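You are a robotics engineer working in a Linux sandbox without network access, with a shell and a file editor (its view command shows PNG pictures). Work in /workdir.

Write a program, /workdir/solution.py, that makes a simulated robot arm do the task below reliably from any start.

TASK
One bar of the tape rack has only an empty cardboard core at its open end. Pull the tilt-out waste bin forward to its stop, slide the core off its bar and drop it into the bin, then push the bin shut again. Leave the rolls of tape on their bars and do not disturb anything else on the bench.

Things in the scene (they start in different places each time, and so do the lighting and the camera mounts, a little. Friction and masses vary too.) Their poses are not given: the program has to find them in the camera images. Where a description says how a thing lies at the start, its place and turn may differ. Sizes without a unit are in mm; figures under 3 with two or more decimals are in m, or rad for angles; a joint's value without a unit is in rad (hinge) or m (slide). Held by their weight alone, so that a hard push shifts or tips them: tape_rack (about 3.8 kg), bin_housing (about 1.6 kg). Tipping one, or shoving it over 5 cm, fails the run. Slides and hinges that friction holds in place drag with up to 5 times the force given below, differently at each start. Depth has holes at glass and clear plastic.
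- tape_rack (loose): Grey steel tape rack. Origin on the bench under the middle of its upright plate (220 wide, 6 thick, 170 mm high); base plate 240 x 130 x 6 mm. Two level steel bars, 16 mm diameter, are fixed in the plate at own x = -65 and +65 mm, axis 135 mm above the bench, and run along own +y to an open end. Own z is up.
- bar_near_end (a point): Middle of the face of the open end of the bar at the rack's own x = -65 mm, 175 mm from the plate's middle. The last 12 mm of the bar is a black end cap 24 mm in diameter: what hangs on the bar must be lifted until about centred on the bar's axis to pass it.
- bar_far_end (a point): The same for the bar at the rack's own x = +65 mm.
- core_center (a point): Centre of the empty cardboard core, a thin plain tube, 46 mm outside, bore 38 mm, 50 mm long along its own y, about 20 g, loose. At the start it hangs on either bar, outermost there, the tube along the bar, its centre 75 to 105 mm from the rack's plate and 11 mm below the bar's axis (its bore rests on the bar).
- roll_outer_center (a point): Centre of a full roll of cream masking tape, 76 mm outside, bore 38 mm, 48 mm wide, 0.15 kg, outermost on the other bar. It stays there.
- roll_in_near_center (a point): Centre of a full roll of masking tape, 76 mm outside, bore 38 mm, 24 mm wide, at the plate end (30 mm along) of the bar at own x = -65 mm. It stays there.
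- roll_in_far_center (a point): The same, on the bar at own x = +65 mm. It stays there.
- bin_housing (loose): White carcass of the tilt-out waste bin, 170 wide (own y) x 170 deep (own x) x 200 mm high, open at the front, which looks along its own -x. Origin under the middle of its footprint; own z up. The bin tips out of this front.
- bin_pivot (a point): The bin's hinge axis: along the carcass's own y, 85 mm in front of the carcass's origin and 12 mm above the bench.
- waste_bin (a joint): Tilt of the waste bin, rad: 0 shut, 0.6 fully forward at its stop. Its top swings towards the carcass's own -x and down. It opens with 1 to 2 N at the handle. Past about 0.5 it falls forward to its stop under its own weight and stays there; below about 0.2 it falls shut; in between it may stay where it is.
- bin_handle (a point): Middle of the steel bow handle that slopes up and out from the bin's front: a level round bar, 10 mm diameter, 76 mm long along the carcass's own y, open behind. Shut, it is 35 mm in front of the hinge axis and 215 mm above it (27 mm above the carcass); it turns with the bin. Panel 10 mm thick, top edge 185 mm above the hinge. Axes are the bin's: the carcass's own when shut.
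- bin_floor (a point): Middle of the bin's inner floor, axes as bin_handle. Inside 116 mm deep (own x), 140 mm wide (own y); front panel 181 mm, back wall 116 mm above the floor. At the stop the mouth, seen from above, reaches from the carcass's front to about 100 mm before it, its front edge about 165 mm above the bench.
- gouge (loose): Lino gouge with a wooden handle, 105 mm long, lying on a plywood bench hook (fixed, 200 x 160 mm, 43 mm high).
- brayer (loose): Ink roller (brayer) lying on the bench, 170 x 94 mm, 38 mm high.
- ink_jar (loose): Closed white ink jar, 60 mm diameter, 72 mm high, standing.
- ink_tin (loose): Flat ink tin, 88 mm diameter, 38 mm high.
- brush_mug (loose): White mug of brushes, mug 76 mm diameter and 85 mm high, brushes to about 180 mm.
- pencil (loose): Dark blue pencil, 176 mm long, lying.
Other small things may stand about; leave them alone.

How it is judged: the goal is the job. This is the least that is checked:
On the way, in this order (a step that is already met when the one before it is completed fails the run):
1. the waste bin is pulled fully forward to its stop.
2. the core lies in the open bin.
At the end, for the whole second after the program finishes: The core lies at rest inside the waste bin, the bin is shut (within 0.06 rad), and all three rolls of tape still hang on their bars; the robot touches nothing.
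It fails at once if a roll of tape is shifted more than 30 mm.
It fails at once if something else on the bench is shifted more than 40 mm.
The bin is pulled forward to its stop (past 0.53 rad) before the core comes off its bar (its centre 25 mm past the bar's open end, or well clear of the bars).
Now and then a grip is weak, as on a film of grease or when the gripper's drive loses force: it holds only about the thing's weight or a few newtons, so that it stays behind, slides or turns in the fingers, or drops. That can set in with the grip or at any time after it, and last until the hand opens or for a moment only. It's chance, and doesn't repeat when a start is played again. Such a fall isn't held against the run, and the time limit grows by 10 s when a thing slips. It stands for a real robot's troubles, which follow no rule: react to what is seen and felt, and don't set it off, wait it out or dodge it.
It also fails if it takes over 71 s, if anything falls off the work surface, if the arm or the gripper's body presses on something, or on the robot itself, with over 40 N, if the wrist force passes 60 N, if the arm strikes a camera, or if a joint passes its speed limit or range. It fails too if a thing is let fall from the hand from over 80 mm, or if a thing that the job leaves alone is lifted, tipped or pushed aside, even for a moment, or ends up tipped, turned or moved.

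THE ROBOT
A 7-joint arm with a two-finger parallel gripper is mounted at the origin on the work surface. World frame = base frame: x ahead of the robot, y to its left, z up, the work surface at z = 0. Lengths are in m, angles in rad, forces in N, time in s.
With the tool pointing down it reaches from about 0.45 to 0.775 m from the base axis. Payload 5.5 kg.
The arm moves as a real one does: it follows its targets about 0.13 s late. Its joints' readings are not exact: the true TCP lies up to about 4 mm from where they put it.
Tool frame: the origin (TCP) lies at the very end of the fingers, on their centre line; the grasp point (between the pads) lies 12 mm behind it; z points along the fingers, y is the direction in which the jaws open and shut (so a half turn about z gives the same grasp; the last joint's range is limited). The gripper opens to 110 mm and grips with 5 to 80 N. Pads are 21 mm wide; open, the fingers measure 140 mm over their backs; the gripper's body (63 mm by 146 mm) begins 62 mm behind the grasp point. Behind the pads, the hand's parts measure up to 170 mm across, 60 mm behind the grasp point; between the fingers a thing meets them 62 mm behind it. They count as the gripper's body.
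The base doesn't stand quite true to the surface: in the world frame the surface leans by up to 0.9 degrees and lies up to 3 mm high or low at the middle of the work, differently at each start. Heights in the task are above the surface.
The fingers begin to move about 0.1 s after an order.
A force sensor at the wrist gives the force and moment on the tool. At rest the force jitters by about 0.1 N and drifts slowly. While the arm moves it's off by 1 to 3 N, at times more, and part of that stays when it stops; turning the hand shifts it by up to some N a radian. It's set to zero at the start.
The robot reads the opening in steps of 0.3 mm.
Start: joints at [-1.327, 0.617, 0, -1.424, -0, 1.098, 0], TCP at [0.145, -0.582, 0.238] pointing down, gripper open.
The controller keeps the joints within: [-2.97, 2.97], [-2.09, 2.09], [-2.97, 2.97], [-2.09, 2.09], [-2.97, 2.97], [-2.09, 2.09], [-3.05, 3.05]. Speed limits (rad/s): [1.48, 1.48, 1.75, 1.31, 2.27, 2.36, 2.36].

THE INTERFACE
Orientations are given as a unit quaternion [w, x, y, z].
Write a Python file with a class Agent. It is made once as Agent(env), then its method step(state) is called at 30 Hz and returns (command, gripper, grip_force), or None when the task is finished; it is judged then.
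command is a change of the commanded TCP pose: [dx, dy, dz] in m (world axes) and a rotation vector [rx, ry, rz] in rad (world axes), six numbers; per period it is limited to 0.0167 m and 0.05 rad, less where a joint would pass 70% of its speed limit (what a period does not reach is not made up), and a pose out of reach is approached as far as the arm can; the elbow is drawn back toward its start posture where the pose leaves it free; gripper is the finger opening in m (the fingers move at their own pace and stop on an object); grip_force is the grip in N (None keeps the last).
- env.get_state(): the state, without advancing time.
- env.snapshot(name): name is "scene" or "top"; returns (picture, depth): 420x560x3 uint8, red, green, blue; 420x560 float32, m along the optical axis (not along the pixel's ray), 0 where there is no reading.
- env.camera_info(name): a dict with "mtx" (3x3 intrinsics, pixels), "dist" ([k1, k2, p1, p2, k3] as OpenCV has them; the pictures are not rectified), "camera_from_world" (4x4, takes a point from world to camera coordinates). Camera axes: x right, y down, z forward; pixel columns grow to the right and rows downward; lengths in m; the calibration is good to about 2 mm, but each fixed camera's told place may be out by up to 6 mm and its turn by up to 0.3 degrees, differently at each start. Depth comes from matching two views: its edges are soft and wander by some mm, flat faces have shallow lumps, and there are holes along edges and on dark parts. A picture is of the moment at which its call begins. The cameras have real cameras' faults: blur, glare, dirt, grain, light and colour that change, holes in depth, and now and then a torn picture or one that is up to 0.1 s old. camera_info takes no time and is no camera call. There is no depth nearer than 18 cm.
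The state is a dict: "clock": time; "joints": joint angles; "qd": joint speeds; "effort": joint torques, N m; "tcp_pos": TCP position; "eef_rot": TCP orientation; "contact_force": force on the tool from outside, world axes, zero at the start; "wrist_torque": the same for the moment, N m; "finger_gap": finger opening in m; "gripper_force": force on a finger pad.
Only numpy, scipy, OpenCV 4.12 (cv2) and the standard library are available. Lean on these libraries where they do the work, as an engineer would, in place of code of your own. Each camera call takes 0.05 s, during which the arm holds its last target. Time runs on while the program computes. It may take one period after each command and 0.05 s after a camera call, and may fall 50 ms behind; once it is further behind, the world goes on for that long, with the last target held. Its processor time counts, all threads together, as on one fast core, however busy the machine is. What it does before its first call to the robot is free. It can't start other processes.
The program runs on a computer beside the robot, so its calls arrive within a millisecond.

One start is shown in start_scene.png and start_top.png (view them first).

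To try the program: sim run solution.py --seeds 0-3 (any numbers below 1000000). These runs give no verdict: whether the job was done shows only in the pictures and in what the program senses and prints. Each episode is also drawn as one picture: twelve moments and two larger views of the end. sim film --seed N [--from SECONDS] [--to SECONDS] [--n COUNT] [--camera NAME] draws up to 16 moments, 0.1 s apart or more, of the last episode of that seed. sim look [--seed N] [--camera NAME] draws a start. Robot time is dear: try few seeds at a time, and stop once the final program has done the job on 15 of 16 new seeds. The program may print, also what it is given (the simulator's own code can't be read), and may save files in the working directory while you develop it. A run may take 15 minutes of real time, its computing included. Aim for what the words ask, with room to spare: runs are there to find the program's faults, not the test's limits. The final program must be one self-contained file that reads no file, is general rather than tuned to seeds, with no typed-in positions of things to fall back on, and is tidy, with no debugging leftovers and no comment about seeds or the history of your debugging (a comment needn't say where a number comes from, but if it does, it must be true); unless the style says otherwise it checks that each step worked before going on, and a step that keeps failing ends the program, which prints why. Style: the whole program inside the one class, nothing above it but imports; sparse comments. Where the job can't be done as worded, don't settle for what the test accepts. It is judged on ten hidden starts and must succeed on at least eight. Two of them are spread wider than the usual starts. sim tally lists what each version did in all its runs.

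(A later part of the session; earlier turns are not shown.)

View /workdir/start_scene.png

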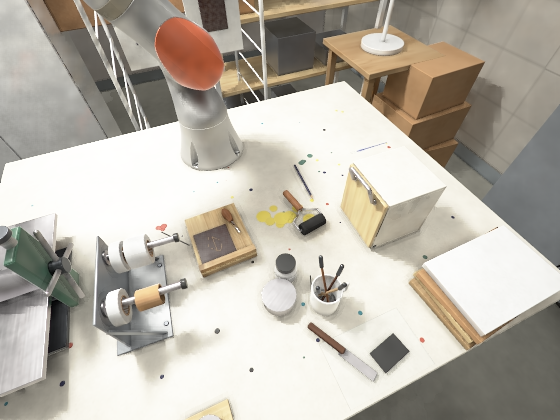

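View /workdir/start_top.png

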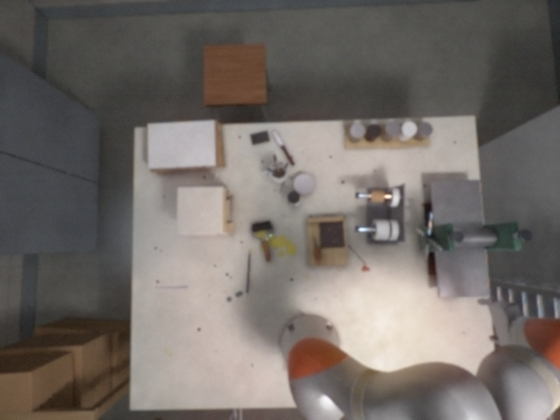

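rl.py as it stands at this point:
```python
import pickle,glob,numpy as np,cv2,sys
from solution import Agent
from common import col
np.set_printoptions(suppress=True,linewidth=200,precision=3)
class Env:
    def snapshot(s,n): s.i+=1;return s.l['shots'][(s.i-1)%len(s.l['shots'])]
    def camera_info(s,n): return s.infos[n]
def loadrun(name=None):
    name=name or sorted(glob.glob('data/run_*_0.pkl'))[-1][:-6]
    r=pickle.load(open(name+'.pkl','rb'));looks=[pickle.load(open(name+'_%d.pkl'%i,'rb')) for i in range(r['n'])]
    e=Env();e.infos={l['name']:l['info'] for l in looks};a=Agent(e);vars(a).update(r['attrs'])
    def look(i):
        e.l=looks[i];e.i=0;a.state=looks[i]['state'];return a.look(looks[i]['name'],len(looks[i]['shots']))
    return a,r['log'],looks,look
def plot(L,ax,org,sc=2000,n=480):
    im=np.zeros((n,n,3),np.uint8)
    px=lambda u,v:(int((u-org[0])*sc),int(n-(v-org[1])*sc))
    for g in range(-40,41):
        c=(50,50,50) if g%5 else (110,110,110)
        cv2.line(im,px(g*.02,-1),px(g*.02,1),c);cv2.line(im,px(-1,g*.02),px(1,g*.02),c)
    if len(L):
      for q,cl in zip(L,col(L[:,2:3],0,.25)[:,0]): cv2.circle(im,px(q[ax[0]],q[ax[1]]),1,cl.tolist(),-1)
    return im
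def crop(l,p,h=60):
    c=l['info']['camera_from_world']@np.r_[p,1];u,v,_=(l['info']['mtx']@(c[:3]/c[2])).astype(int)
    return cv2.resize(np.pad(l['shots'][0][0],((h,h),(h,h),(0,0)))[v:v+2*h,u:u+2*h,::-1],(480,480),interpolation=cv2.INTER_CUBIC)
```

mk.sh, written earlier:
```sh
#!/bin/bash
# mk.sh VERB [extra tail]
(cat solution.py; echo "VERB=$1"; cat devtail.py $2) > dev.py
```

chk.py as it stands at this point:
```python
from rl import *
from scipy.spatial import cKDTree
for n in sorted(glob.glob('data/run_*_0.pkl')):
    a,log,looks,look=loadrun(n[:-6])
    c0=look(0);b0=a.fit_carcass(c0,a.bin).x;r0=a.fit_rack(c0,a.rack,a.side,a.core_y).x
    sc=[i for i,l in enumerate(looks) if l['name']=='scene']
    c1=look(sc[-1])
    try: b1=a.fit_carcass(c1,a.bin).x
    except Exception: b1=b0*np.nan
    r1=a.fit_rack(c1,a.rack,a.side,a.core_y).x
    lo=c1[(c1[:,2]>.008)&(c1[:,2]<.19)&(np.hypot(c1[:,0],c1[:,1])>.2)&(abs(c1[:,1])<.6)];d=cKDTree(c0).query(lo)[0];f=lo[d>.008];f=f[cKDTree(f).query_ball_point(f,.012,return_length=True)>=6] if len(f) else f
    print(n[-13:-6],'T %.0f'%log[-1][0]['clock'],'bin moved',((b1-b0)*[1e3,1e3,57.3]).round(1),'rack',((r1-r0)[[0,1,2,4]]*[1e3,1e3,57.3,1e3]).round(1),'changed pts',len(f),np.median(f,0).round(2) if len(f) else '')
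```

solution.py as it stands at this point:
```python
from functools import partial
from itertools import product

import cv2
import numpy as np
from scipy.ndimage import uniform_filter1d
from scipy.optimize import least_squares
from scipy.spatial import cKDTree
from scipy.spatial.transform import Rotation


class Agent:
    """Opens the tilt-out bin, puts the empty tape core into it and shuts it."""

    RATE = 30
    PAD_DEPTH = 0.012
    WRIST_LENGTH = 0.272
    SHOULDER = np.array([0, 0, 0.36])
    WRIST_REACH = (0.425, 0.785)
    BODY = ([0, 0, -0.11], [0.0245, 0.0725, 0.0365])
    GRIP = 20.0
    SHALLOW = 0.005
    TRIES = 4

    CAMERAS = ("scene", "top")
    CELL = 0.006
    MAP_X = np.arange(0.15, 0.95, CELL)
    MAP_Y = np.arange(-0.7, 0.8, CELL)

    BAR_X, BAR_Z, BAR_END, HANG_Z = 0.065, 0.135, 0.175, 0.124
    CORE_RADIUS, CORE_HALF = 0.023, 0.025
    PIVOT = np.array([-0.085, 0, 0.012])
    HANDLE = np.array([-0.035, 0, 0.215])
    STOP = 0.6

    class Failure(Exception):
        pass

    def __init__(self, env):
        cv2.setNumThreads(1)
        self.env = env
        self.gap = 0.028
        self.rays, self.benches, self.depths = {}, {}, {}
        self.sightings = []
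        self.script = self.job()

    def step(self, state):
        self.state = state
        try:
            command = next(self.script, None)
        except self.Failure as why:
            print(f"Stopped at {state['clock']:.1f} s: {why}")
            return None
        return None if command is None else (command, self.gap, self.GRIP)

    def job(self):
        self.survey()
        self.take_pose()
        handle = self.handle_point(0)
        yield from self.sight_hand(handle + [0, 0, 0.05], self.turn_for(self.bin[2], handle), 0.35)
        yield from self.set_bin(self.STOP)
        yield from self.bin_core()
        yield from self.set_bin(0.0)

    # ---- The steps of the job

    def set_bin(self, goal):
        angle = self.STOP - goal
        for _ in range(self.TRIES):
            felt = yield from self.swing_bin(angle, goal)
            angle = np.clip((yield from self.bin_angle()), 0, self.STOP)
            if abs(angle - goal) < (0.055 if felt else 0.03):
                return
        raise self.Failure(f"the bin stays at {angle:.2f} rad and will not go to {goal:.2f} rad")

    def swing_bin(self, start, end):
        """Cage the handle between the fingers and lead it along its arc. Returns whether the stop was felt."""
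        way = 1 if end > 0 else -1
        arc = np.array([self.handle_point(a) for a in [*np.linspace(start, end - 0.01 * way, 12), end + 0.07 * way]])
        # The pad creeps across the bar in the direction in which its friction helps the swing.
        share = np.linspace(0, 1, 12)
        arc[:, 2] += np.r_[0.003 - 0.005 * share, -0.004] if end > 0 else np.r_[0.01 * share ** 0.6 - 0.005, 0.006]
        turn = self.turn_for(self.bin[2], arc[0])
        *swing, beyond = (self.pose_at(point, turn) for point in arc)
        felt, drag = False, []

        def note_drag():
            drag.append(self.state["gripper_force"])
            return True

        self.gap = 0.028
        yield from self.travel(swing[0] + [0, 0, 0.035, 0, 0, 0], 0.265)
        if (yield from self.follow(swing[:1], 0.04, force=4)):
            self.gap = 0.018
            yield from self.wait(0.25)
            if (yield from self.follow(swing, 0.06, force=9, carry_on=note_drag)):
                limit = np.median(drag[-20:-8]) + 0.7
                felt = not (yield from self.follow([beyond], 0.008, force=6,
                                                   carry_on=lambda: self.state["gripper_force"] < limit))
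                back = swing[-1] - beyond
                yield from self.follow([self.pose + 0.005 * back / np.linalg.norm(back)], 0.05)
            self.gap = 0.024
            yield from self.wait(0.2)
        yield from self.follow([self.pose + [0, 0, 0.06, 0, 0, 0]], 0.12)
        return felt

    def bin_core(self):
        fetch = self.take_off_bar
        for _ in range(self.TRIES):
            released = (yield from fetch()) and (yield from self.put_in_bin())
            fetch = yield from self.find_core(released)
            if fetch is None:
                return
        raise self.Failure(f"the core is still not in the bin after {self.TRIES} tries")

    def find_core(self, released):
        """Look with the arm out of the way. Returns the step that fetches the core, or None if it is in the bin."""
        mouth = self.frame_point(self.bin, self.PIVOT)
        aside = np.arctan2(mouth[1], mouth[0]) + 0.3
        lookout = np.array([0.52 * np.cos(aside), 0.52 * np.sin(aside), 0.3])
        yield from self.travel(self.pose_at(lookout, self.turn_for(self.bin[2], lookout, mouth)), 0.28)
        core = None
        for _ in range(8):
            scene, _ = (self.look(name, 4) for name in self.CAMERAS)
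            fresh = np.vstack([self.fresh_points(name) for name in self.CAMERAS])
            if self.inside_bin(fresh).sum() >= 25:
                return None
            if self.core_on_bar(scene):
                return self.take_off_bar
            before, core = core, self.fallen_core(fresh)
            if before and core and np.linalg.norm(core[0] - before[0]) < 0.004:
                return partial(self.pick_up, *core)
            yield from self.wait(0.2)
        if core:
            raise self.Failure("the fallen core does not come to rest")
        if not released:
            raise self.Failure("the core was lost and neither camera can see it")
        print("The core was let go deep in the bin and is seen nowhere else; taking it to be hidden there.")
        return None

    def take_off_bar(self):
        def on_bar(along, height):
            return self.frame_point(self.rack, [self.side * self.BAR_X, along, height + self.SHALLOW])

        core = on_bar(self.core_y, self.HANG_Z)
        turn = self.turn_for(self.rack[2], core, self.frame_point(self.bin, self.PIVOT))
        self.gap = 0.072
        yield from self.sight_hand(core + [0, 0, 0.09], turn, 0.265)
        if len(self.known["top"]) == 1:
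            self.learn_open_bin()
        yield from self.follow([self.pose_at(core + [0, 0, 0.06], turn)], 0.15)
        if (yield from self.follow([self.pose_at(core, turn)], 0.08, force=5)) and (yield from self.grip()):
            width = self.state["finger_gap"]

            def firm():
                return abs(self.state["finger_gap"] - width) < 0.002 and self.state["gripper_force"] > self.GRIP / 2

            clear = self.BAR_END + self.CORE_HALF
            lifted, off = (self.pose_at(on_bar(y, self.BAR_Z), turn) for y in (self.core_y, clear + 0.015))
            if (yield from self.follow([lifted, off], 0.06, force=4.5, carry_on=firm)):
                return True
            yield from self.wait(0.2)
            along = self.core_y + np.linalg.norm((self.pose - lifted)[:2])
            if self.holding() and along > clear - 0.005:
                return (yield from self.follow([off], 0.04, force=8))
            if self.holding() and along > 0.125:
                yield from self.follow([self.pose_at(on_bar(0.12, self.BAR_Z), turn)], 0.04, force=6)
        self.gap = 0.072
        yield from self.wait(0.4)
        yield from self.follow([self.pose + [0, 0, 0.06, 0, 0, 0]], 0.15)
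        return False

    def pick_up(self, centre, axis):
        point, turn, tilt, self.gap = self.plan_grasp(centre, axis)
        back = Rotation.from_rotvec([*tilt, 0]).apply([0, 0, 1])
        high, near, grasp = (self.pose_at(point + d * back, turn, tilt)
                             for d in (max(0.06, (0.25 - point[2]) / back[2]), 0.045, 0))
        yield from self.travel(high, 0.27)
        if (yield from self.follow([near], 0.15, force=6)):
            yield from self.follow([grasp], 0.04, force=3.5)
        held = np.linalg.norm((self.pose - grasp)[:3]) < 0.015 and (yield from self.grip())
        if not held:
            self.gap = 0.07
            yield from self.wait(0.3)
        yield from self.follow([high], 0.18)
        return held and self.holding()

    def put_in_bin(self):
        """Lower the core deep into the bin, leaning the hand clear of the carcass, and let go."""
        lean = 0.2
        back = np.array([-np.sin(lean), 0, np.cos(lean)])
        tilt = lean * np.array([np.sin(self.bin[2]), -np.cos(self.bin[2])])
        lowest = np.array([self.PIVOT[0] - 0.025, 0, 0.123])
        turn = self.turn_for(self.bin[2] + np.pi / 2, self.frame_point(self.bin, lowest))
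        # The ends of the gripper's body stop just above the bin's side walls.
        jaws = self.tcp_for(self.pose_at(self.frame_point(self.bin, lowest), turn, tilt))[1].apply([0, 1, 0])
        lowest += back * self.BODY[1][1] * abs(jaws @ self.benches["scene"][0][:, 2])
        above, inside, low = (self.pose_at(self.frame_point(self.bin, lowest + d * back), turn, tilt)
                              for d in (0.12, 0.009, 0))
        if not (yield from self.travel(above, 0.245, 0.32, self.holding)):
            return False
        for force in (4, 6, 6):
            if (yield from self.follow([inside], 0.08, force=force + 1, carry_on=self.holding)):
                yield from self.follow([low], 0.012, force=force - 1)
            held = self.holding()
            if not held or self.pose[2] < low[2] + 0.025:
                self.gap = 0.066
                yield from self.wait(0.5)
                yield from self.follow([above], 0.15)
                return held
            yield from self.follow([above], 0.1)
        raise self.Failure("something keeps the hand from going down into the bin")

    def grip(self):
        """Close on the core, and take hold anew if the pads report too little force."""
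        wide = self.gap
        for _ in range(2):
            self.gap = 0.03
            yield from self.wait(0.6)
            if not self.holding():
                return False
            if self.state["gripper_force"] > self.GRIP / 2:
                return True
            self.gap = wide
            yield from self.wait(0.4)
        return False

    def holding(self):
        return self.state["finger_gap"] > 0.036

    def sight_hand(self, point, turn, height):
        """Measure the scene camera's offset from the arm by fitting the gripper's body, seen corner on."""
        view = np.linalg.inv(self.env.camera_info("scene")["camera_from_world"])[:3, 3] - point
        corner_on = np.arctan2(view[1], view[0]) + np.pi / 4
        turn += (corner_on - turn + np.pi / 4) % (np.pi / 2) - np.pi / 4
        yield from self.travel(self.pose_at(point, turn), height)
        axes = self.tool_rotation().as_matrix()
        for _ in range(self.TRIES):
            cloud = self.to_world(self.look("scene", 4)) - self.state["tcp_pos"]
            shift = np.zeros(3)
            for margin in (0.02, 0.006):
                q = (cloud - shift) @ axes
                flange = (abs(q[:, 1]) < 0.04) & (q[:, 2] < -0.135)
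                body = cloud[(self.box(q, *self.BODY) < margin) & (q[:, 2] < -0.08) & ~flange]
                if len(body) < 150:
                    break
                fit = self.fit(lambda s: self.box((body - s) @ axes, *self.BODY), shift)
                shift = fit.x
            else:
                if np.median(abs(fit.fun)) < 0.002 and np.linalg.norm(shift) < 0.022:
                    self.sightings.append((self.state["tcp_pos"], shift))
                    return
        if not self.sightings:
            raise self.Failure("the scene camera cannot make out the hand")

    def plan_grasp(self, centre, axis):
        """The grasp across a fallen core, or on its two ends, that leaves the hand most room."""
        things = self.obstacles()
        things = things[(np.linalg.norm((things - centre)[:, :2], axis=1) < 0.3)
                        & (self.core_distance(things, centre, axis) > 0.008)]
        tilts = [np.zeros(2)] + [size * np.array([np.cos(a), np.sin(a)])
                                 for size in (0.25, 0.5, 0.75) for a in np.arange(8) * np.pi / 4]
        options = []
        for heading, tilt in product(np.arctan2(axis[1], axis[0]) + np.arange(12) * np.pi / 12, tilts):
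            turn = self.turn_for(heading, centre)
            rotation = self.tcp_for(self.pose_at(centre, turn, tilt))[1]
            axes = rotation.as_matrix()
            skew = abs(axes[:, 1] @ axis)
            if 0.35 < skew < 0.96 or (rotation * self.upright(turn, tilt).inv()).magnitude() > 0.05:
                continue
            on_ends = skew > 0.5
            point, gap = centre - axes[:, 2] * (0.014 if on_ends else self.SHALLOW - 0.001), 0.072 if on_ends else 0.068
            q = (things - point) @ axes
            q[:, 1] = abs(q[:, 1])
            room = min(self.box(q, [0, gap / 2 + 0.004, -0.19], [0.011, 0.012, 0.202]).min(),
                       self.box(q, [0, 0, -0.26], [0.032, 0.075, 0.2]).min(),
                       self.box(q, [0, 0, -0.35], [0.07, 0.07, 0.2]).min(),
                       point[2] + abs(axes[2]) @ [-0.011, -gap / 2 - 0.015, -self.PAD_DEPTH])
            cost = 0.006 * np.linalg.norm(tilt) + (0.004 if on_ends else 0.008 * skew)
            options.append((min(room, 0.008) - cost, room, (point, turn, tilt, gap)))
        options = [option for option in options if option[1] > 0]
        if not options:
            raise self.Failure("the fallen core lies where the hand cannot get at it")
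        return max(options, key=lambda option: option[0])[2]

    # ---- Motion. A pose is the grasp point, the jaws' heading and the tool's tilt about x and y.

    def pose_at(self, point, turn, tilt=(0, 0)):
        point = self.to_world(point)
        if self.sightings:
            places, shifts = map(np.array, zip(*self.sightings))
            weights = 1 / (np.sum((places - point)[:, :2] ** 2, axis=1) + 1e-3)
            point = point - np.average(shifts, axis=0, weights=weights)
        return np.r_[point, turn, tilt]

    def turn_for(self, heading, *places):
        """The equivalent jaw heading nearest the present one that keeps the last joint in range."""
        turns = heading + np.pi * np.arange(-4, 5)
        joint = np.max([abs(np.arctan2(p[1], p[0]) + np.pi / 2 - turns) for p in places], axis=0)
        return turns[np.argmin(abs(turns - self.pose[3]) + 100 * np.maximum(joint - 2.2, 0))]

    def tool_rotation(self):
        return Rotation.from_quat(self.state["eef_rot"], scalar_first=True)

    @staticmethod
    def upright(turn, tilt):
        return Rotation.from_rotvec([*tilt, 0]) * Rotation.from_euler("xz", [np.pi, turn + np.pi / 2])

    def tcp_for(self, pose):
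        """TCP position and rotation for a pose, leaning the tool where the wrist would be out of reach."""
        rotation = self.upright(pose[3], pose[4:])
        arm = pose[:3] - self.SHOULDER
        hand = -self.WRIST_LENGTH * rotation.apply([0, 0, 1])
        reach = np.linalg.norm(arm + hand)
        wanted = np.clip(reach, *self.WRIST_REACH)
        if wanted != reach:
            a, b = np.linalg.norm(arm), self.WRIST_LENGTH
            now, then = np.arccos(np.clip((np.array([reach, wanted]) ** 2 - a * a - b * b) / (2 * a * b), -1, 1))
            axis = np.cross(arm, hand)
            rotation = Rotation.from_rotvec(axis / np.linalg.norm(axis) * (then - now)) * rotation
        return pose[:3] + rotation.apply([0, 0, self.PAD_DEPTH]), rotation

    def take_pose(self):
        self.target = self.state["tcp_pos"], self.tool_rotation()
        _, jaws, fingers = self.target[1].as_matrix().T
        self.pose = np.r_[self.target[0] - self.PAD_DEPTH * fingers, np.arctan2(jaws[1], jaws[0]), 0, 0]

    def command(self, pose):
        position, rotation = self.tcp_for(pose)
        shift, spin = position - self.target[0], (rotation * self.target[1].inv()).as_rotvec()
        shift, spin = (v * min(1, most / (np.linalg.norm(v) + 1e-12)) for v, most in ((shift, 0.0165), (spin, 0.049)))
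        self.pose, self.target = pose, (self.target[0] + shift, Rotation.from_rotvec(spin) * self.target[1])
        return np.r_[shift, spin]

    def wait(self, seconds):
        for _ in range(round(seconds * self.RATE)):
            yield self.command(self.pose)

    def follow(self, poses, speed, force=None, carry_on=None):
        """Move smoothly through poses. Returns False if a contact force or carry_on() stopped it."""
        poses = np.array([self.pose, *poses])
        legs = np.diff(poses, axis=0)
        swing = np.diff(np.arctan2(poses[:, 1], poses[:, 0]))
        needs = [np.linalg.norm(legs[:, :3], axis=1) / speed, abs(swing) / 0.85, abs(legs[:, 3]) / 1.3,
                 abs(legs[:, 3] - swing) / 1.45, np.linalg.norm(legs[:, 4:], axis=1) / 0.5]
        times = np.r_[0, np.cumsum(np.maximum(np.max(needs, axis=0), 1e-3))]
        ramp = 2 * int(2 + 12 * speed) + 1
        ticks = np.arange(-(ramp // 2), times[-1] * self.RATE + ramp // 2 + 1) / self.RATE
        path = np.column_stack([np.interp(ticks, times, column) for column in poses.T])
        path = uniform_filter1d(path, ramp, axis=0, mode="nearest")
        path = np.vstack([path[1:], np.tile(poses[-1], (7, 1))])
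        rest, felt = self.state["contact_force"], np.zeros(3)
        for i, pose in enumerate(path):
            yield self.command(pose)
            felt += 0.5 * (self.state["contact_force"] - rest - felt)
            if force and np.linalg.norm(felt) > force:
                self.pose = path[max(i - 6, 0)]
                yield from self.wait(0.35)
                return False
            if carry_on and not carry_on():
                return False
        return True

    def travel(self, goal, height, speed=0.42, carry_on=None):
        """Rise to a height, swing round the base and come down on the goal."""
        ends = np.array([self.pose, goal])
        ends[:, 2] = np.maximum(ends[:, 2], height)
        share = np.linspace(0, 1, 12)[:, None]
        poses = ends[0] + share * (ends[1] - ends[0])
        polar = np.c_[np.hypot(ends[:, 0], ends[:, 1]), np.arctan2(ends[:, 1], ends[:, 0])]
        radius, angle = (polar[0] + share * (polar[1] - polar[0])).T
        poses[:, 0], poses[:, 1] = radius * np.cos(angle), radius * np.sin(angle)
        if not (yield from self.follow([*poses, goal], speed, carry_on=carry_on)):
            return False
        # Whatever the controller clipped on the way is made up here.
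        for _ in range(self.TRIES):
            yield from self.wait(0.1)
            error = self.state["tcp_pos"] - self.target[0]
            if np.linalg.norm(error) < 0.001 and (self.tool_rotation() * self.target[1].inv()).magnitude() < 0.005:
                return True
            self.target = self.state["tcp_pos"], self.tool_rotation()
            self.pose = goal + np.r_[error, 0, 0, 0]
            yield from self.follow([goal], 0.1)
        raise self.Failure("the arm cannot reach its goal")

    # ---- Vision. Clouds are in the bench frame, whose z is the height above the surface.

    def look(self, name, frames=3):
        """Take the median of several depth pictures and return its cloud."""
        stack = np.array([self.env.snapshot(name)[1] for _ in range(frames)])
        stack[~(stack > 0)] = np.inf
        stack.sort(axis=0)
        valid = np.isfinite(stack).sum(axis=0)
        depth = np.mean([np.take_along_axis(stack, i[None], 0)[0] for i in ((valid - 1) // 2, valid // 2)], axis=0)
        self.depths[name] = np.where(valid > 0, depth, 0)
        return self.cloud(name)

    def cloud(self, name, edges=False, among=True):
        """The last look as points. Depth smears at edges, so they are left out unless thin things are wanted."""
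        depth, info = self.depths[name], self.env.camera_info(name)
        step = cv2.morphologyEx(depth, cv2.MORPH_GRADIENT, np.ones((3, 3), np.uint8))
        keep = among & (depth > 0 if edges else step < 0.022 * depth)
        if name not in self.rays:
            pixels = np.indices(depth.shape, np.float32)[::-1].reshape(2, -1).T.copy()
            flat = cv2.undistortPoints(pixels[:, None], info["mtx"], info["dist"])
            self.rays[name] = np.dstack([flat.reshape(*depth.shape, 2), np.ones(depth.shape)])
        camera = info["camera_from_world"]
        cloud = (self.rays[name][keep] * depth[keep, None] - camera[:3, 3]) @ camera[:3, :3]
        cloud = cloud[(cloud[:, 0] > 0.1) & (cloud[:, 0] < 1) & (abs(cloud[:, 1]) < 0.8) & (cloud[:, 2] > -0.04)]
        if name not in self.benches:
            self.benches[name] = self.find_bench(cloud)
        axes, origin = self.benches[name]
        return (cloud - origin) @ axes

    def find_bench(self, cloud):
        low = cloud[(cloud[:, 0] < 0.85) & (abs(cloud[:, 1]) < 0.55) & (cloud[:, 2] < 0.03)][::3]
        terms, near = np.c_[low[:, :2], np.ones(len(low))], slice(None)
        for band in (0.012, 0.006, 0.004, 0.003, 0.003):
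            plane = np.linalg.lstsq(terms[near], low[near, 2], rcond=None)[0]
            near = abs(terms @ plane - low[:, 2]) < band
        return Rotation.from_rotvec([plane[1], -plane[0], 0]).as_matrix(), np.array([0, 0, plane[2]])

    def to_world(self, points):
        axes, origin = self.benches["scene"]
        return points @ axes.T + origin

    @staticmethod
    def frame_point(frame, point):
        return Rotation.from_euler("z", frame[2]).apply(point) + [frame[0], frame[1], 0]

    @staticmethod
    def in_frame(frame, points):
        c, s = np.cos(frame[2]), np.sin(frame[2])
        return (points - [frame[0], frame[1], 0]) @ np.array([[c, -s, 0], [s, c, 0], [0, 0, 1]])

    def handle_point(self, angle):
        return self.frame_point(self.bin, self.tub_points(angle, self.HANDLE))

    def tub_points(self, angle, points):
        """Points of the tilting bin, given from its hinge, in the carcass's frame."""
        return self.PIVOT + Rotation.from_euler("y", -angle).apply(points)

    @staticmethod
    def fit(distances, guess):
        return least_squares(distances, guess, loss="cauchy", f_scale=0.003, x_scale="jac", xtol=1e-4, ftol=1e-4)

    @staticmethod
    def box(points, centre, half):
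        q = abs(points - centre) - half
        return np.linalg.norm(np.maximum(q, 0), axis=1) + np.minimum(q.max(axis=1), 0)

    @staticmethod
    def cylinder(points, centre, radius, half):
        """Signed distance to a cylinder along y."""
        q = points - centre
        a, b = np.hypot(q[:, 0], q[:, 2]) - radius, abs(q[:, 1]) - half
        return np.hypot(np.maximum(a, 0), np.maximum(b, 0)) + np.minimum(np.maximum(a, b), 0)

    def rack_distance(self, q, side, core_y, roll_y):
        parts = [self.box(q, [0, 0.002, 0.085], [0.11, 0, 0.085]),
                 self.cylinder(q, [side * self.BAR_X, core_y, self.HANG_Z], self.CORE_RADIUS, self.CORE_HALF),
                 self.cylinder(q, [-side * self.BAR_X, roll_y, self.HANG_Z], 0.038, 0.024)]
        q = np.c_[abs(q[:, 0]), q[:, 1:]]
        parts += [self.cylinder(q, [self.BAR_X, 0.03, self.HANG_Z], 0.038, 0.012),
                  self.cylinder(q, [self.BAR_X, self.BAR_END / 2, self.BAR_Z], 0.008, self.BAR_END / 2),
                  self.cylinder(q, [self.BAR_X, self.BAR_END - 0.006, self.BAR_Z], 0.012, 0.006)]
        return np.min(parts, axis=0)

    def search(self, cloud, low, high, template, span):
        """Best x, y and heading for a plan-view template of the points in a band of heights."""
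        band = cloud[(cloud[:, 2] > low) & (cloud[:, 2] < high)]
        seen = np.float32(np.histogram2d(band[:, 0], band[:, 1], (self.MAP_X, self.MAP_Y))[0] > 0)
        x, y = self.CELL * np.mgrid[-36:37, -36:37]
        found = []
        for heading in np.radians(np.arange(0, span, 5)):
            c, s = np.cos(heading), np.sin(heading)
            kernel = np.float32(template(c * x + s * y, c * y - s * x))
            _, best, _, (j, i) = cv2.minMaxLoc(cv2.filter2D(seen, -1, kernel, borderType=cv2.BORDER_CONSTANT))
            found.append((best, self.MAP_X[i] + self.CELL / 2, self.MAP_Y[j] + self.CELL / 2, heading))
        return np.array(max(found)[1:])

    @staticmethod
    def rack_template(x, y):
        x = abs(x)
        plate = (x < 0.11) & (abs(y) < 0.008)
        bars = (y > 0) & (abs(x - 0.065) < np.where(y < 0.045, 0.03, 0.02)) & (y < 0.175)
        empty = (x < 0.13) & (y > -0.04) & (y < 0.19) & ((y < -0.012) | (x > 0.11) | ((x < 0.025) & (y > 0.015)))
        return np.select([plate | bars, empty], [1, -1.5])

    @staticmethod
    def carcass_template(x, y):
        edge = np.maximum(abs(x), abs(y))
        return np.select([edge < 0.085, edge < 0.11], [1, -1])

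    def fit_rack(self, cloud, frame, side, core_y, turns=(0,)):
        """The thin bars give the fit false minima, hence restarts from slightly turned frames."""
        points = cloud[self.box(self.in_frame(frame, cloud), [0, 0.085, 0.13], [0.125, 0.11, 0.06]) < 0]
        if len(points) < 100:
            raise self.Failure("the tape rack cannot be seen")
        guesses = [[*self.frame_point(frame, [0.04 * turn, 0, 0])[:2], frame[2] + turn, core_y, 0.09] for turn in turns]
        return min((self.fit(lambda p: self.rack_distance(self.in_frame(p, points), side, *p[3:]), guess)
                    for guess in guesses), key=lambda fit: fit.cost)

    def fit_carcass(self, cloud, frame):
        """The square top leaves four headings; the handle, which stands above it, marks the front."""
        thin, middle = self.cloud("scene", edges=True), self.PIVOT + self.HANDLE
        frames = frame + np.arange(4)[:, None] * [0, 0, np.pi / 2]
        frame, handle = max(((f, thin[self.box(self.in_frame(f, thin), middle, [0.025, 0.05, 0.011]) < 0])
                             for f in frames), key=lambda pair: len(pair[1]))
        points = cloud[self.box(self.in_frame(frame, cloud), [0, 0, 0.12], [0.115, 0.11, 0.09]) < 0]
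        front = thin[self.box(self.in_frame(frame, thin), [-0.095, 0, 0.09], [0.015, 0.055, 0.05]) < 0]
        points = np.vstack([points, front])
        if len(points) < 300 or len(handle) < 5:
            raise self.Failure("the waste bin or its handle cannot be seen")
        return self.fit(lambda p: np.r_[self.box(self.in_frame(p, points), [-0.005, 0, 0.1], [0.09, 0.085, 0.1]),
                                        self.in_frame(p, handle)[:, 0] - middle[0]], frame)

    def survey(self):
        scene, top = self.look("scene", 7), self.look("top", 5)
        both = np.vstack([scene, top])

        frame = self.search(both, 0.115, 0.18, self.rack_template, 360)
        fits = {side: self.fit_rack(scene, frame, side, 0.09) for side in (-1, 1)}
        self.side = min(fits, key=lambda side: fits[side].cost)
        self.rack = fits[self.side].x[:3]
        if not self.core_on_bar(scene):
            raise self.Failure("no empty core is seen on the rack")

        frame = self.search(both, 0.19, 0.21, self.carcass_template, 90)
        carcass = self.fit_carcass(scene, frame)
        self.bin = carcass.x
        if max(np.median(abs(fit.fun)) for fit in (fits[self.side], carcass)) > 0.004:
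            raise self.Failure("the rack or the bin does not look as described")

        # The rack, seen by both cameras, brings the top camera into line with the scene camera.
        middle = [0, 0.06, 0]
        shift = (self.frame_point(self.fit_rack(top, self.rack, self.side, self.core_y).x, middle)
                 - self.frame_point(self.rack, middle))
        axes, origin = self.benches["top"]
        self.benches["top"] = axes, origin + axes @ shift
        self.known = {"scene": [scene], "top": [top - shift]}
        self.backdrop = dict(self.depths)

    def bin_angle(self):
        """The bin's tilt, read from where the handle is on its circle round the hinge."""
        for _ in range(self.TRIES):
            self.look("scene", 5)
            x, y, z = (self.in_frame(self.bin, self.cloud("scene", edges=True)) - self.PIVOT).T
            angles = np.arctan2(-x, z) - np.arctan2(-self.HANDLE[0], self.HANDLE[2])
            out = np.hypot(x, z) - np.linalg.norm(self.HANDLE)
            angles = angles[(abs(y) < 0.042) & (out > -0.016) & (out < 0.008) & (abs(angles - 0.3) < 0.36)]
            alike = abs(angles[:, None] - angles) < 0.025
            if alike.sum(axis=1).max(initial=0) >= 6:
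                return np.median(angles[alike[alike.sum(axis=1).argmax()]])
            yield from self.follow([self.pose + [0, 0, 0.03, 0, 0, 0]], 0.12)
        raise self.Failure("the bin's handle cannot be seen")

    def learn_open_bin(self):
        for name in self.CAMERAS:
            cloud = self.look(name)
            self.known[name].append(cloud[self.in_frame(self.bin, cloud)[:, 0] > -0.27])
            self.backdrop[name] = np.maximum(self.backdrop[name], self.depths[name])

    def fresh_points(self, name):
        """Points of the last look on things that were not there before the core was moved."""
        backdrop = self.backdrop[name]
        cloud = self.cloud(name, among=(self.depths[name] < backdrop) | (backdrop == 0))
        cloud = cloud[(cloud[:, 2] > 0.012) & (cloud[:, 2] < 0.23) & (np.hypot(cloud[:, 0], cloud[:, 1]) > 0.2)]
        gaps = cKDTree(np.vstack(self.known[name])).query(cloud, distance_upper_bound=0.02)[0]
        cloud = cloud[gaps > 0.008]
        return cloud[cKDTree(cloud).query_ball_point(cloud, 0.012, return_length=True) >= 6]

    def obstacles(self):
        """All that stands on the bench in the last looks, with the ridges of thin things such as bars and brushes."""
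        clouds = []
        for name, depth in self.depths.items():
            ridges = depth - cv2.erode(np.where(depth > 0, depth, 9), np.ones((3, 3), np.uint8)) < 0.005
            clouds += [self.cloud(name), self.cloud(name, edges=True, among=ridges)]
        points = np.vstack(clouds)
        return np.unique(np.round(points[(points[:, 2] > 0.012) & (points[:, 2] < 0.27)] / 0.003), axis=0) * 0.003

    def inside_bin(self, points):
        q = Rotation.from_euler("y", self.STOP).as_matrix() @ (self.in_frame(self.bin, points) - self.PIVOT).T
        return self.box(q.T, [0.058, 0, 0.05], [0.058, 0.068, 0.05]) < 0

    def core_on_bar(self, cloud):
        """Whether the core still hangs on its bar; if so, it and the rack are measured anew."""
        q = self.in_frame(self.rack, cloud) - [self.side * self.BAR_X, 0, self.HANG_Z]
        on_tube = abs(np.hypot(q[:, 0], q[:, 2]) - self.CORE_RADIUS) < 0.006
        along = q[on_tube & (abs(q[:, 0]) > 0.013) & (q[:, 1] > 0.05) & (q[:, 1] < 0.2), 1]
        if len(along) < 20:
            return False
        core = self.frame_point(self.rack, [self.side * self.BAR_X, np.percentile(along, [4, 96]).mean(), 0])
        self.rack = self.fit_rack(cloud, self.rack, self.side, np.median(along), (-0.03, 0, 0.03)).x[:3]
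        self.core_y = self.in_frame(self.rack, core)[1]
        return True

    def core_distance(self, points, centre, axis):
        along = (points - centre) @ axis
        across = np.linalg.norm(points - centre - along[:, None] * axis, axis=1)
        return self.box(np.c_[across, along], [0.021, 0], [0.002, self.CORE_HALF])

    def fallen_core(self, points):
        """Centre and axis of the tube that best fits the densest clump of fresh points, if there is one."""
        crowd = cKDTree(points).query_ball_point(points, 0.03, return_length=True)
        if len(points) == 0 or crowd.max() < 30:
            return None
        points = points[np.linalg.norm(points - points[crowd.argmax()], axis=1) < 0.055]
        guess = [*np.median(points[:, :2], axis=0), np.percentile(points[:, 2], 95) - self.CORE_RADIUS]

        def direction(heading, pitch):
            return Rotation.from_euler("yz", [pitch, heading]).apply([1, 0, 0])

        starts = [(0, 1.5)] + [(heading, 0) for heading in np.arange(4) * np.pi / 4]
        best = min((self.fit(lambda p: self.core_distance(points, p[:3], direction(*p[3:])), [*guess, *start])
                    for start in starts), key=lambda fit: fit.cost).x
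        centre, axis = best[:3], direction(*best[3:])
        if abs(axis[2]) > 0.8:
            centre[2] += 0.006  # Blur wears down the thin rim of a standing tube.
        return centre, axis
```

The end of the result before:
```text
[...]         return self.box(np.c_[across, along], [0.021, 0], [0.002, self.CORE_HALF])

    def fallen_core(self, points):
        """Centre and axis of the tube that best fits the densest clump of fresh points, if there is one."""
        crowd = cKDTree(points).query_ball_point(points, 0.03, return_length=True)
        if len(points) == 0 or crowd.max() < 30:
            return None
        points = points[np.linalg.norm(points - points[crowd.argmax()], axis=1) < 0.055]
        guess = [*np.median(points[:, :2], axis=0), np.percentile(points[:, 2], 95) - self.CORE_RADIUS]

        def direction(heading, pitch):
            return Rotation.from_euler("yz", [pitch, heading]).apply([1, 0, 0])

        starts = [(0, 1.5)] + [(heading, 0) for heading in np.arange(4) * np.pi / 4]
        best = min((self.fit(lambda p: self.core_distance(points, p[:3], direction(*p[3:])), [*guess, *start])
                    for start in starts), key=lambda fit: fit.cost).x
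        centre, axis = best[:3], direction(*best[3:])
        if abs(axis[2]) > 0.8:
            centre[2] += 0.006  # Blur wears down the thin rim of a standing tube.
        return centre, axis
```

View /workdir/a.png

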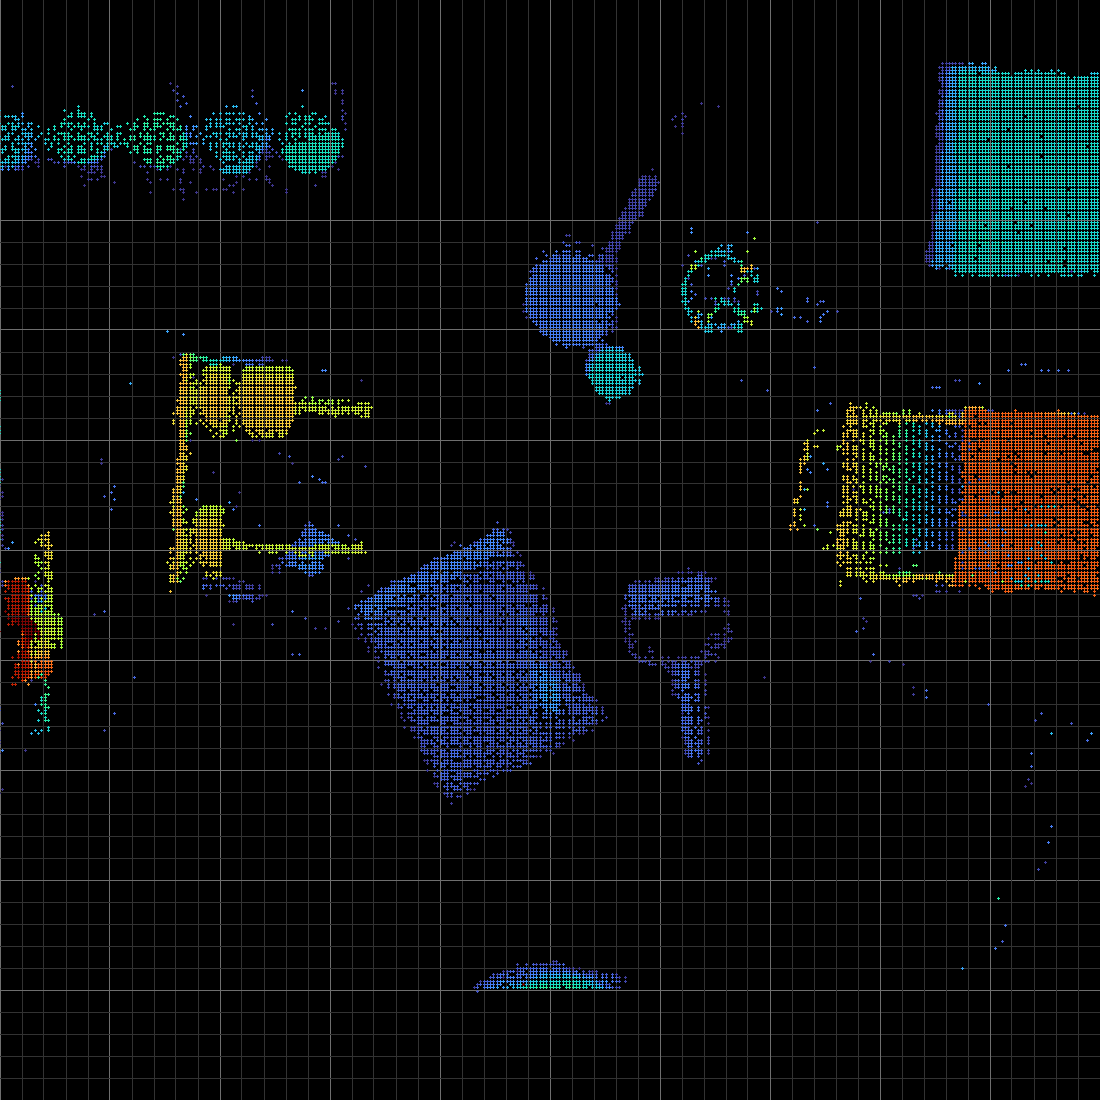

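```bash
cd /workdir; python3 - <<'E'
s=open('solution.py').read()
def rep(a,b):
    global s
    assert s.count(a)==1,(a,s.count(a)); s=s.replace(a,b)
rep('''            lifted, off = (self.pose_at(on_bar(y, self.BAR_Z), turn) for y in (self.core_y, clear + 0.015))
            if (yield from self.follow([lifted, off], 0.06, force=4.5, carry_on=firm)):
''','''            # Slow where the core's leading edge meets the end cap.
            stations = np.maximum(self.core_y, [0, 0.128, 0.148, clear + 0.015])
            lifted, *middle, off = (self.pose_at(on_bar(y, self.BAR_Z), turn) for y in stations)
            if (yield from self.follow([lifted, *middle, off], [0.04, 0.06, 0.02, 0.06], force=4.5, carry_on=firm)):
''')
rep("ramp = 2 * int(2 + 12 * speed) + 1","ramp = 2 * int(2 + 12 * np.max(speed)) + 1")
rep("GRIP = 20.0","GRIP = 15.0")
rep("    SHALLOW = 0.005\n","    SHALLOW = 0.005  # The core is held this much towards the fingertips, to shorten its drop.\n")
rep("self.gap = 0.066\n","self.gap = max(0.066, self.state[\"finger_gap\"] + 0.015)\n")
rep('''            clouds += [self.cloud(name), self.cloud(name, edges=True, among=ridges)]
''','''            thin = self.cloud(name, edges=True, among=ridges)
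            clouds += [self.cloud(name), thin[thin[:, 2] > 0.09]]
''')
rep('''        return self.frame_point(self.bin, self.tub_points(angle, self.HANDLE))

    def tub_points(self, angle, points):
        """Points of the tilting bin, given from its hinge, in the carcass's frame."""
        return self.PIVOT + Rotation.from_euler("y", -angle).apply(points)
''','''        return self.frame_point(self.bin, self.PIVOT + Rotation.from_euler("y", -angle).apply(self.HANDLE))
''')
rep('''        self.survey()
        self.take_pose()
''','''        for tries_left in reversed(range(self.TRIES)):
            try:
                self.survey()
                break
            except self.Failure:
                if not tries_left:
                    raise
        self.take_pose()
''')
rep('''        yield from self.set_bin(0.0)
''','''        yield from self.set_bin(0.0)
        print("Done: the core is in the bin and the bin is shut.")
''')
rep('''            scene, _ = (self.look(name, 4) for name in self.CAMERAS)
''','''            scene = self.look("scene", 4)
            self.look("top", 4)
''')
rep('''            if self.holding() and along > clear - 0.005:''','''            # Let go only where the bar will catch the core.
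            if self.holding() and along > clear - 0.005:''')
rep('''            point, gap = centre - axes[:, 2] * (0.014 if on_ends else self.SHALLOW - 0.001), 0.072 if on_ends else 0.068
''','''            rise, gap = (0.014, 0.072) if on_ends else (0.004, 0.068)
            point = centre - rise * axes[:, 2]
''')
rep('''            room = min(''','''            # Fingers, body and wrist, each swept back along the approach, and the fingertips above the bench.
            room = min(''')
s=s.replace("def upright(","def hand_rotation(").replace("self.upright(","self.hand_rotation(")
rep('''        self.rays, self.benches, self.depths = {}, {}, {}
''','''        self.state = self.pose = self.target = None
        self.rack = self.side = self.core_y = self.bin = None
        self.rays, self.benches, self.depths, self.known, self.backdrop = {}, {}, {}, {}, {}
''')
open('solution.py','w').write(s)
E
awk 'length>120' solution.py
cat > sag.py <<'E'

_Dev=Agent
class Agent(_Dev):
    def grip(s):
        r=yield from super().grip()
        if not hasattr(s,'_sag'): s._sag=1;s.BAR_Z=s.HANG_Z+.001
        return r
    def find_core(s,r):
        s.BAR_Z=.135
        return (yield from super().find_core(r))
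E
rm data/run_*; ./mk.sh 0 sag.py; sim run dev.py --seeds 12-12;  ./mk.sh "0;DELAYS=[3.9,4.3,4.6,4.1]" inject.py; sim run dev.py --seeds 13-16; python3 chk.py
```

```text
seed 12: ran (22.24 s, 0.53 s of it while the program computed)
  peaks (forces smoothed over 0.04 s; joint_speed as a share of its limit): {'wrist_N': 7.21, 'joint_speed': 0.59}
  printed:
    Traceback (most recent call last):
      File "/workdir/dev.py", line 668, in step
        try: r=super().step(st)
               ~~~~~~~~~~~~^^^^
      File "/workdir/dev.py", line 52, in step
        command = next(self.script, None)
      File "/workdir/dev.py", line 70, in job
        yield from self.bin_core()
      File "/workdir/dev.py", line 119, in bin_core
        released = (yield from fetch()) and (yield from self.put_in_bin())
                    ^^^^^^^^^^^^^^^^^^
      File "/workdir/dev.py", line 172, in take_off_bar
        if (yield from self.follow([lifted, *middle, off], [0.04, 0.06, 0.02, 0.06], force=4.5, carry_on=firm)):
            ^^^^^^^^^^^^^^^^^^^^^^^^^^^^^^^^^^^^^^^^^^^^^^^^^^^^^^^^^^^^^^^^^^^^^^^^^^^^^^^^^^^^^^^^^^^^^^^^^^
      File "/workdir/dev.py", line 656, in follow
        if VERB or (not r and speed>.009) or np.linalg.norm(F,axis=1).max()>7.5: print('%5.1f-%5.1f v%.2f ok=%s Fmax %.1f end %s gap %.1f gf %.1f err %.1f'%(t,s.state['clock'],speed,r,np.linalg.norm(F,axis=1).max(),F[-1].round(1),s.state['finger_gap']*1e3,s.state['gripper_force'],np.linalg.norm(s.state['tcp_pos']-s.target[0])*1e3))
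                              ^^^^^^^^^^
    TypeError: '>' not supported between instances of 'list' and 'float'
       angle 0.644
    sight [[2.1, -2.9, -4.4], [-0.5, -3.1, -3.3]] rack [ 0.563 -0.285  6.124] 1 0.101 bin [0.513 0.401 1.144] data/run_1799214921897447203
seed 12 drawn, picture: /workdir/pics/film_34_12.png
1 run
seed 13: ran (56.88 s, 1.44 s of it while the program computed)
  peaks (forces smoothed over 0.04 s; joint_speed as a share of its limit): {'wrist_N': 4.72, 'joint_speed': 0.64}
  printed:
       angle 0.626
    inject at 24.599999999999998 grip at 20.7
     23.9- 25.0 v0.32 ok=False Fmax 4.8 end [1.5 2.4 1.8] gap 35.9 gf 0.0 err 39.1
     25.0- 27.0 v0.42 ok=True Fmax 9.4 end [-0.9 -1.9  0.2] gap 29.9 gf 0.0 err 0.3
       fresh 356 inside 0
       fallen [[0.589, -0.032, 0.023], [-0.924, 0.383, -0.008]]
       fresh 370 inside 0
       fallen [[0.588, -0.032, 0.023], [0.931, -0.364, 0.005]]
       plan [ 0.588 -0.032  0.027  0.936  0.     0.     0.068] 0.23 s
       fresh 55 inside 55
       angle -0.004
    Done: the core is in the bin and the bin is shut.
    sight [[0.6, -4.7, 0.5], [-4.1, -1.5, 2.2]] rack [ 0.465 -0.38   6.036] 1 0.103 bin [0.493 0.423 1.148] data/run_1799214945171209754
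seed 14: ran (53.78 s, 1.58 s of it while the program computed)
  peaks (forces smoothed over 0.04 s; joint_speed as a share of its limit): {'wrist_N': 4.55, 'joint_speed': 0.62}
  printed:
       angle 0.619
    inject at 23.75 grip at 19.45
     22.8- 24.1 v0.32 ok=False Fmax 4.7 end [ 2.2 -0.8  0.1] gap 35.9 gf 0.0 err 39.3
       fresh 209 inside 0
       fallen [[0.519, 0.079, 0.024], [0.468, -0.863, -0.19]]
       fresh 205 inside 0
       fallen [[0.519, 0.079, 0.023], [-0.391, 0.917, 0.083]]
       plan [0.519 0.078 0.027 0.665 0.25  0.    0.068] 0.32 s
       fresh 38 inside 38
       angle 0.001
    Done: the core is in the bin and the bin is shut.
    sight [[-1.0, -1.5, 2.6], [-2.8, 0.9, 0.7]] rack [ 0.514 -0.35   0.184] -1 0.092 bin [0.498 0.334 1.488] data/run_1799214945143852043
seed 15: ran (55.35 s, 1.52 s of it while the program computed)
  peaks (forces smoothed over 0.04 s; joint_speed as a share of its limit): {'wrist_N': 3.45, 'joint_speed': 0.63}
  printed:
       angle 0.620
    inject at 24.049999999999997 grip at 19.45
     22.6- 24.4 v0.32 ok=False Fmax 3.6 end [-0.7  1.1  0.6] gap 35.9 gf 0.0 err 20.9
       fresh 264 inside 0
       fallen [[0.566, 0.136, 0.021], [-0.966, 0.255, 0.037]]
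       fresh 250 inside 0
       fallen [[0.568, 0.136, 0.023], [0.956, -0.276, 0.099]]
       plan [ 0.565  0.133  0.036 -0.019  0.177 -0.177  0.072] 0.35 s
       fresh 130 inside 130
       angle -0.007
    Done: the core is in the bin and the bin is shut.
    sight [[0.2, -3.9, -2.0], [-3.1, -1.6, -2.3]] rack [ 0.586 -0.284  0.112] -1 0.103 bin [0.595 0.391 1.264] data/run_1799214944980576330
seed 16: ran (54.15 s, 1.58 s of it while the program computed)
  peaks (forces smoothed over 0.04 s; joint_speed as a share of its limit): {'wrist_N': 3.31, 'joint_speed': 0.67}
  printed:
       angle 0.634
    inject at 23.049999999999997 grip at 19.15
     22.4- 23.4 v0.32 ok=False Fmax 5.9 end [ 3.1 -1.9  1.5] gap 35.9 gf 0.0 err 24.2
     23.4- 25.4 v0.42 ok=True Fmax 8.6 end [-1.3  4.1 -2.1] gap 29.9 gf 0.0 err 0.2
       fresh 346 inside 0
       fallen [[0.621, -0.029, 0.022], [-0.167, 0.984, 0.065]]
       fresh 356 inside 0
       fallen [[0.619, -0.02, 0.023], [0.121, -0.992, -0.032]]
       fresh 354 inside 0
       fallen [[0.62, -0.022, 0.022], [-0.103, 0.994, 0.039]]
       plan [ 0.62  -0.022  0.036  1.936  0.     0.     0.072] 0.27 s
       fresh 107 inside 107
       angle -0.001
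    Done: the core is in the bin and the bin is shut.
    sight [[2.4, 0.7, -5.1], [1.0, -0.1, -5.8]] rack [ 0.521 -0.338  6.205] 1 0.1 bin [0.468 0.341 1.178] data/run_1799214945295282019
seed 13 drawn, picture: /workdir/pics/film_38_13.png
seed 14 drawn, picture: /workdir/pics/film_38_14.png
seed 15 drawn, picture: /workdir/pics/film_38_15.png
seed 16 drawn, picture: /workdir/pics/film_38_16.png
4 run
7447203 T 21 bin moved [nan nan nan] rack [ 0.2 -0.6  0.5  1.2] changed pts 1538 [0.42 0.28 0.12]
0576330 T 54 bin moved [0.2 0.7 0.1] rack [ 0.2 -0.2  0.3 -0.1] changed pts 25 [ 0.47 -0.22  0.03]
3852043 T 52 bin moved [ 0.   0.5 -0.1] rack [-0.1 -0.3  0.2  0.4] changed pts 29 [ 0.4  -0.32  0.04]
1209754 T 55 bin moved [-0.  -0.1 -0. ] rack [ 0.2 -0.1  0.   0.1] changed pts 13 [ 0.49 -0.37  0.01]
5282019 T 52 bin moved [0.1 0.5 0.1] rack [-0.2 -0.1  0.1 -0.4] changed pts 0
```

```bash
cd /workdir; sed -i 's/speed>.009/np.max(speed)>.009/; s/clock.\],speed,r/clock'"'"'],np.max(speed),r/' devtail.py
cat > v10.py <<'E'
from rl import *
for n in sorted(glob.glob('data/run_*_0.pkl')):
    a,log,looks,look=loadrun(n[:-6]);ax,og=a.benches['scene']
    X=np.array([a.in_frame(a.bin,(st['tcp_pos']+a.sightings[0][1]-og)@ax)[0]+.085 for st,p,g in log]);G=np.array([g for _,_,g in log]);T=np.array([st['clock'] for st,_,_ in log]);F=np.array([st['gripper_force'] for st,_,_ in log])
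    k=G==.018;o=X[k&(T<20)].min()*1e3+4+150.3;c=X[k&(T>25)].max()*1e3-4+35 if (k&(T>25)).any() else np.nan
    c0=look(0);th=a.in_frame(a.bin,a.cloud('scene',True));fr=th[a.box(th,[-0.095, 0, 0.09], [0.015, 0.055, 0.05])<0];h=th[a.box(th,a.PIVOT+a.HANDLE,[.025,.05,.011])<0]
    print('yaw %.0f felt open %.1f shut %.1f | front n %d x %.1f handle x %.1f | max pad open %.1f close %.1f'%(np.degrees(a.bin[2]),o,c,len(fr),np.median(fr[:,0])*1e3+95,np.median(h[:,0])*1e3+120,F[k&(T<20)].max(),F[k&(T>25)].max(initial=0)))
E
python3 v10.py; rm data/run_*; ./mk.sh 0 sag.py; sim run dev.py --seeds 12-12; python3 v10.py; python3 chk.py
```

```text
yaw 66 felt open -1.1 shut nan | front n 190 x -1.2 handle x 2.1 | max pad open 1.5 close 0.0
yaw 72 felt open -1.4 shut -0.3 | front n 507 x -0.5 handle x 1.6 | max pad open 1.7 close 1.7
yaw 85 felt open -2.9 shut -1.9 | front n 415 x 0.3 handle x -0.8 | max pad open 1.6 close 1.7
yaw 66 felt open -1.1 shut -0.8 | front n 236 x -0.9 handle x 1.9 | max pad open 1.4 close 1.4
yaw 68 felt open -4.0 shut -1.6 | front n 134 x -0.7 handle x 0.3 | max pad open 1.5 close 1.5
seed 12: ran (54.31 s, 0.97 s of it while the program computed)
  peaks (forces smoothed over 0.04 s; joint_speed as a share of its limit): {'wrist_N': 7.16, 'joint_speed': 0.64}
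  printed:
       angle 0.636
     19.5- 21.0 v0.06 ok=False Fmax 8.5 end [-0.2 -0.  -0.7] gap 44.7 gf 15.0 err 0.1
       fresh 94 inside 0
       fresh 97 inside 59
       angle -0.011
    Done: the core is in the bin and the bin is shut.
    sight [[2.1, -2.9, -4.4], [-0.7, -3.2, -3.2], [-0.6, -3.7, -2.9]] rack [ 0.564 -0.284  6.127] 1 0.118 bin [0.513 0.401 1.144] data/run_1799215031698846430
seed 12 drawn, picture: /workdir/pics/film_39_12.png
1 run
yaw 66 felt open -1.1 shut -0.5 | front n 190 x -1.2 handle x 2.1 | max pad open 1.5 close 1.8
8846430 T 53 bin moved [ 0.3  0.8 -0.1] rack [ 0.5  0.9  0.2 -0.6] changed pts 13 [ 0.59 -0.2   0.01]
```

```bash
cd /workdir; sed -i 's/(abs(angles - 0.3) < 0.36)\]/(abs(angles - 0.33) < 0.39)]/' solution.py; grep -n "0.39" solution.py; awk 'length>120' solution.py; rm data/run_*; sim run solution.py --seeds 100-107
```

```text
562:            angles = angles[(abs(y) < 0.042) & (out > -0.016) & (out < 0.008) & (abs(angles - 0.33) < 0.39)]
seed 100: ran (51.05 s, 0.75 s of it while the program computed)
  peaks (forces smoothed over 0.04 s; joint_speed as a share of its limit): {'wrist_N': 3.14, 'joint_speed': 0.65}
  printed:
    Done: the core is in the bin and the bin is shut.
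seed 101: ran (41.77 s, 0.63 s of it while the program computed)
  peaks (forces smoothed over 0.04 s; joint_speed as a share of its limit): {'wrist_N': 3.15, 'joint_speed': 0.47}
  printed:
    Done: the core is in the bin and the bin is shut.
seed 102: ran (41.63 s, 0.6 s of it while the program computed)
  peaks (forces smoothed over 0.04 s; joint_speed as a share of its limit): {'wrist_N': 3.13, 'joint_speed': 0.64}
  printed:
    Done: the core is in the bin and the bin is shut.
seed 103: ran (42.8 s, 0.57 s of it while the program computed)
  peaks (forces smoothed over 0.04 s; joint_speed as a share of its limit): {'wrist_N': 3.41, 'joint_speed': 0.65}
  printed:
    Done: the core is in the bin and the bin is shut.
seed 104: ran (40.83 s, 0.53 s of it while the program computed)
  peaks (forces smoothed over 0.04 s; joint_speed as a share of its limit): {'wrist_N': 3.3, 'joint_speed': 0.65}
  printed:
    Done: the core is in the bin and the bin is shut.
seed 105: ran (40.97 s, 0.6 s of it while the program computed)
  peaks (forces smoothed over 0.04 s; joint_speed as a share of its limit): {'wrist_N': 3.16, 'joint_speed': 0.45}
  printed:
    Done: the core is in the bin and the bin is shut.
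seed 106: ran (43.28 s, 0.68 s of it while the program computed)
  peaks (forces smoothed over 0.04 s; joint_speed as a share of its limit): {'wrist_N': 3.24, 'joint_speed': 0.64}
  printed:
    Done: the core is in the bin and the bin is shut.
seed 107: ran (42.52 s, 0.62 s of it while the program computed)
  peaks (forces smoothed over 0.04 s; joint_speed as a share of its limit): {'wrist_N': 3.38, 'joint_speed': 0.45}
  printed:
    Done: the core is in the bin and the bin is shut.
seed 100 drawn, picture: /workdir/pics/film_47_100.png
seed 101 drawn, picture: /workdir/pics/film_47_101.png
seed 102 drawn, picture: /workdir/pics/film_47_102.png
seed 103 drawn, picture: /workdir/pics/film_47_103.png
seed 104 drawn, picture: /workdir/pics/film_47_104.png
seed 105 drawn, picture: /workdir/pics/film_47_105.png
seed 106 drawn, picture: /workdir/pics/film_47_106.png
seed 107 drawn, picture: /workdir/pics/film_47_107.png
8 run
```

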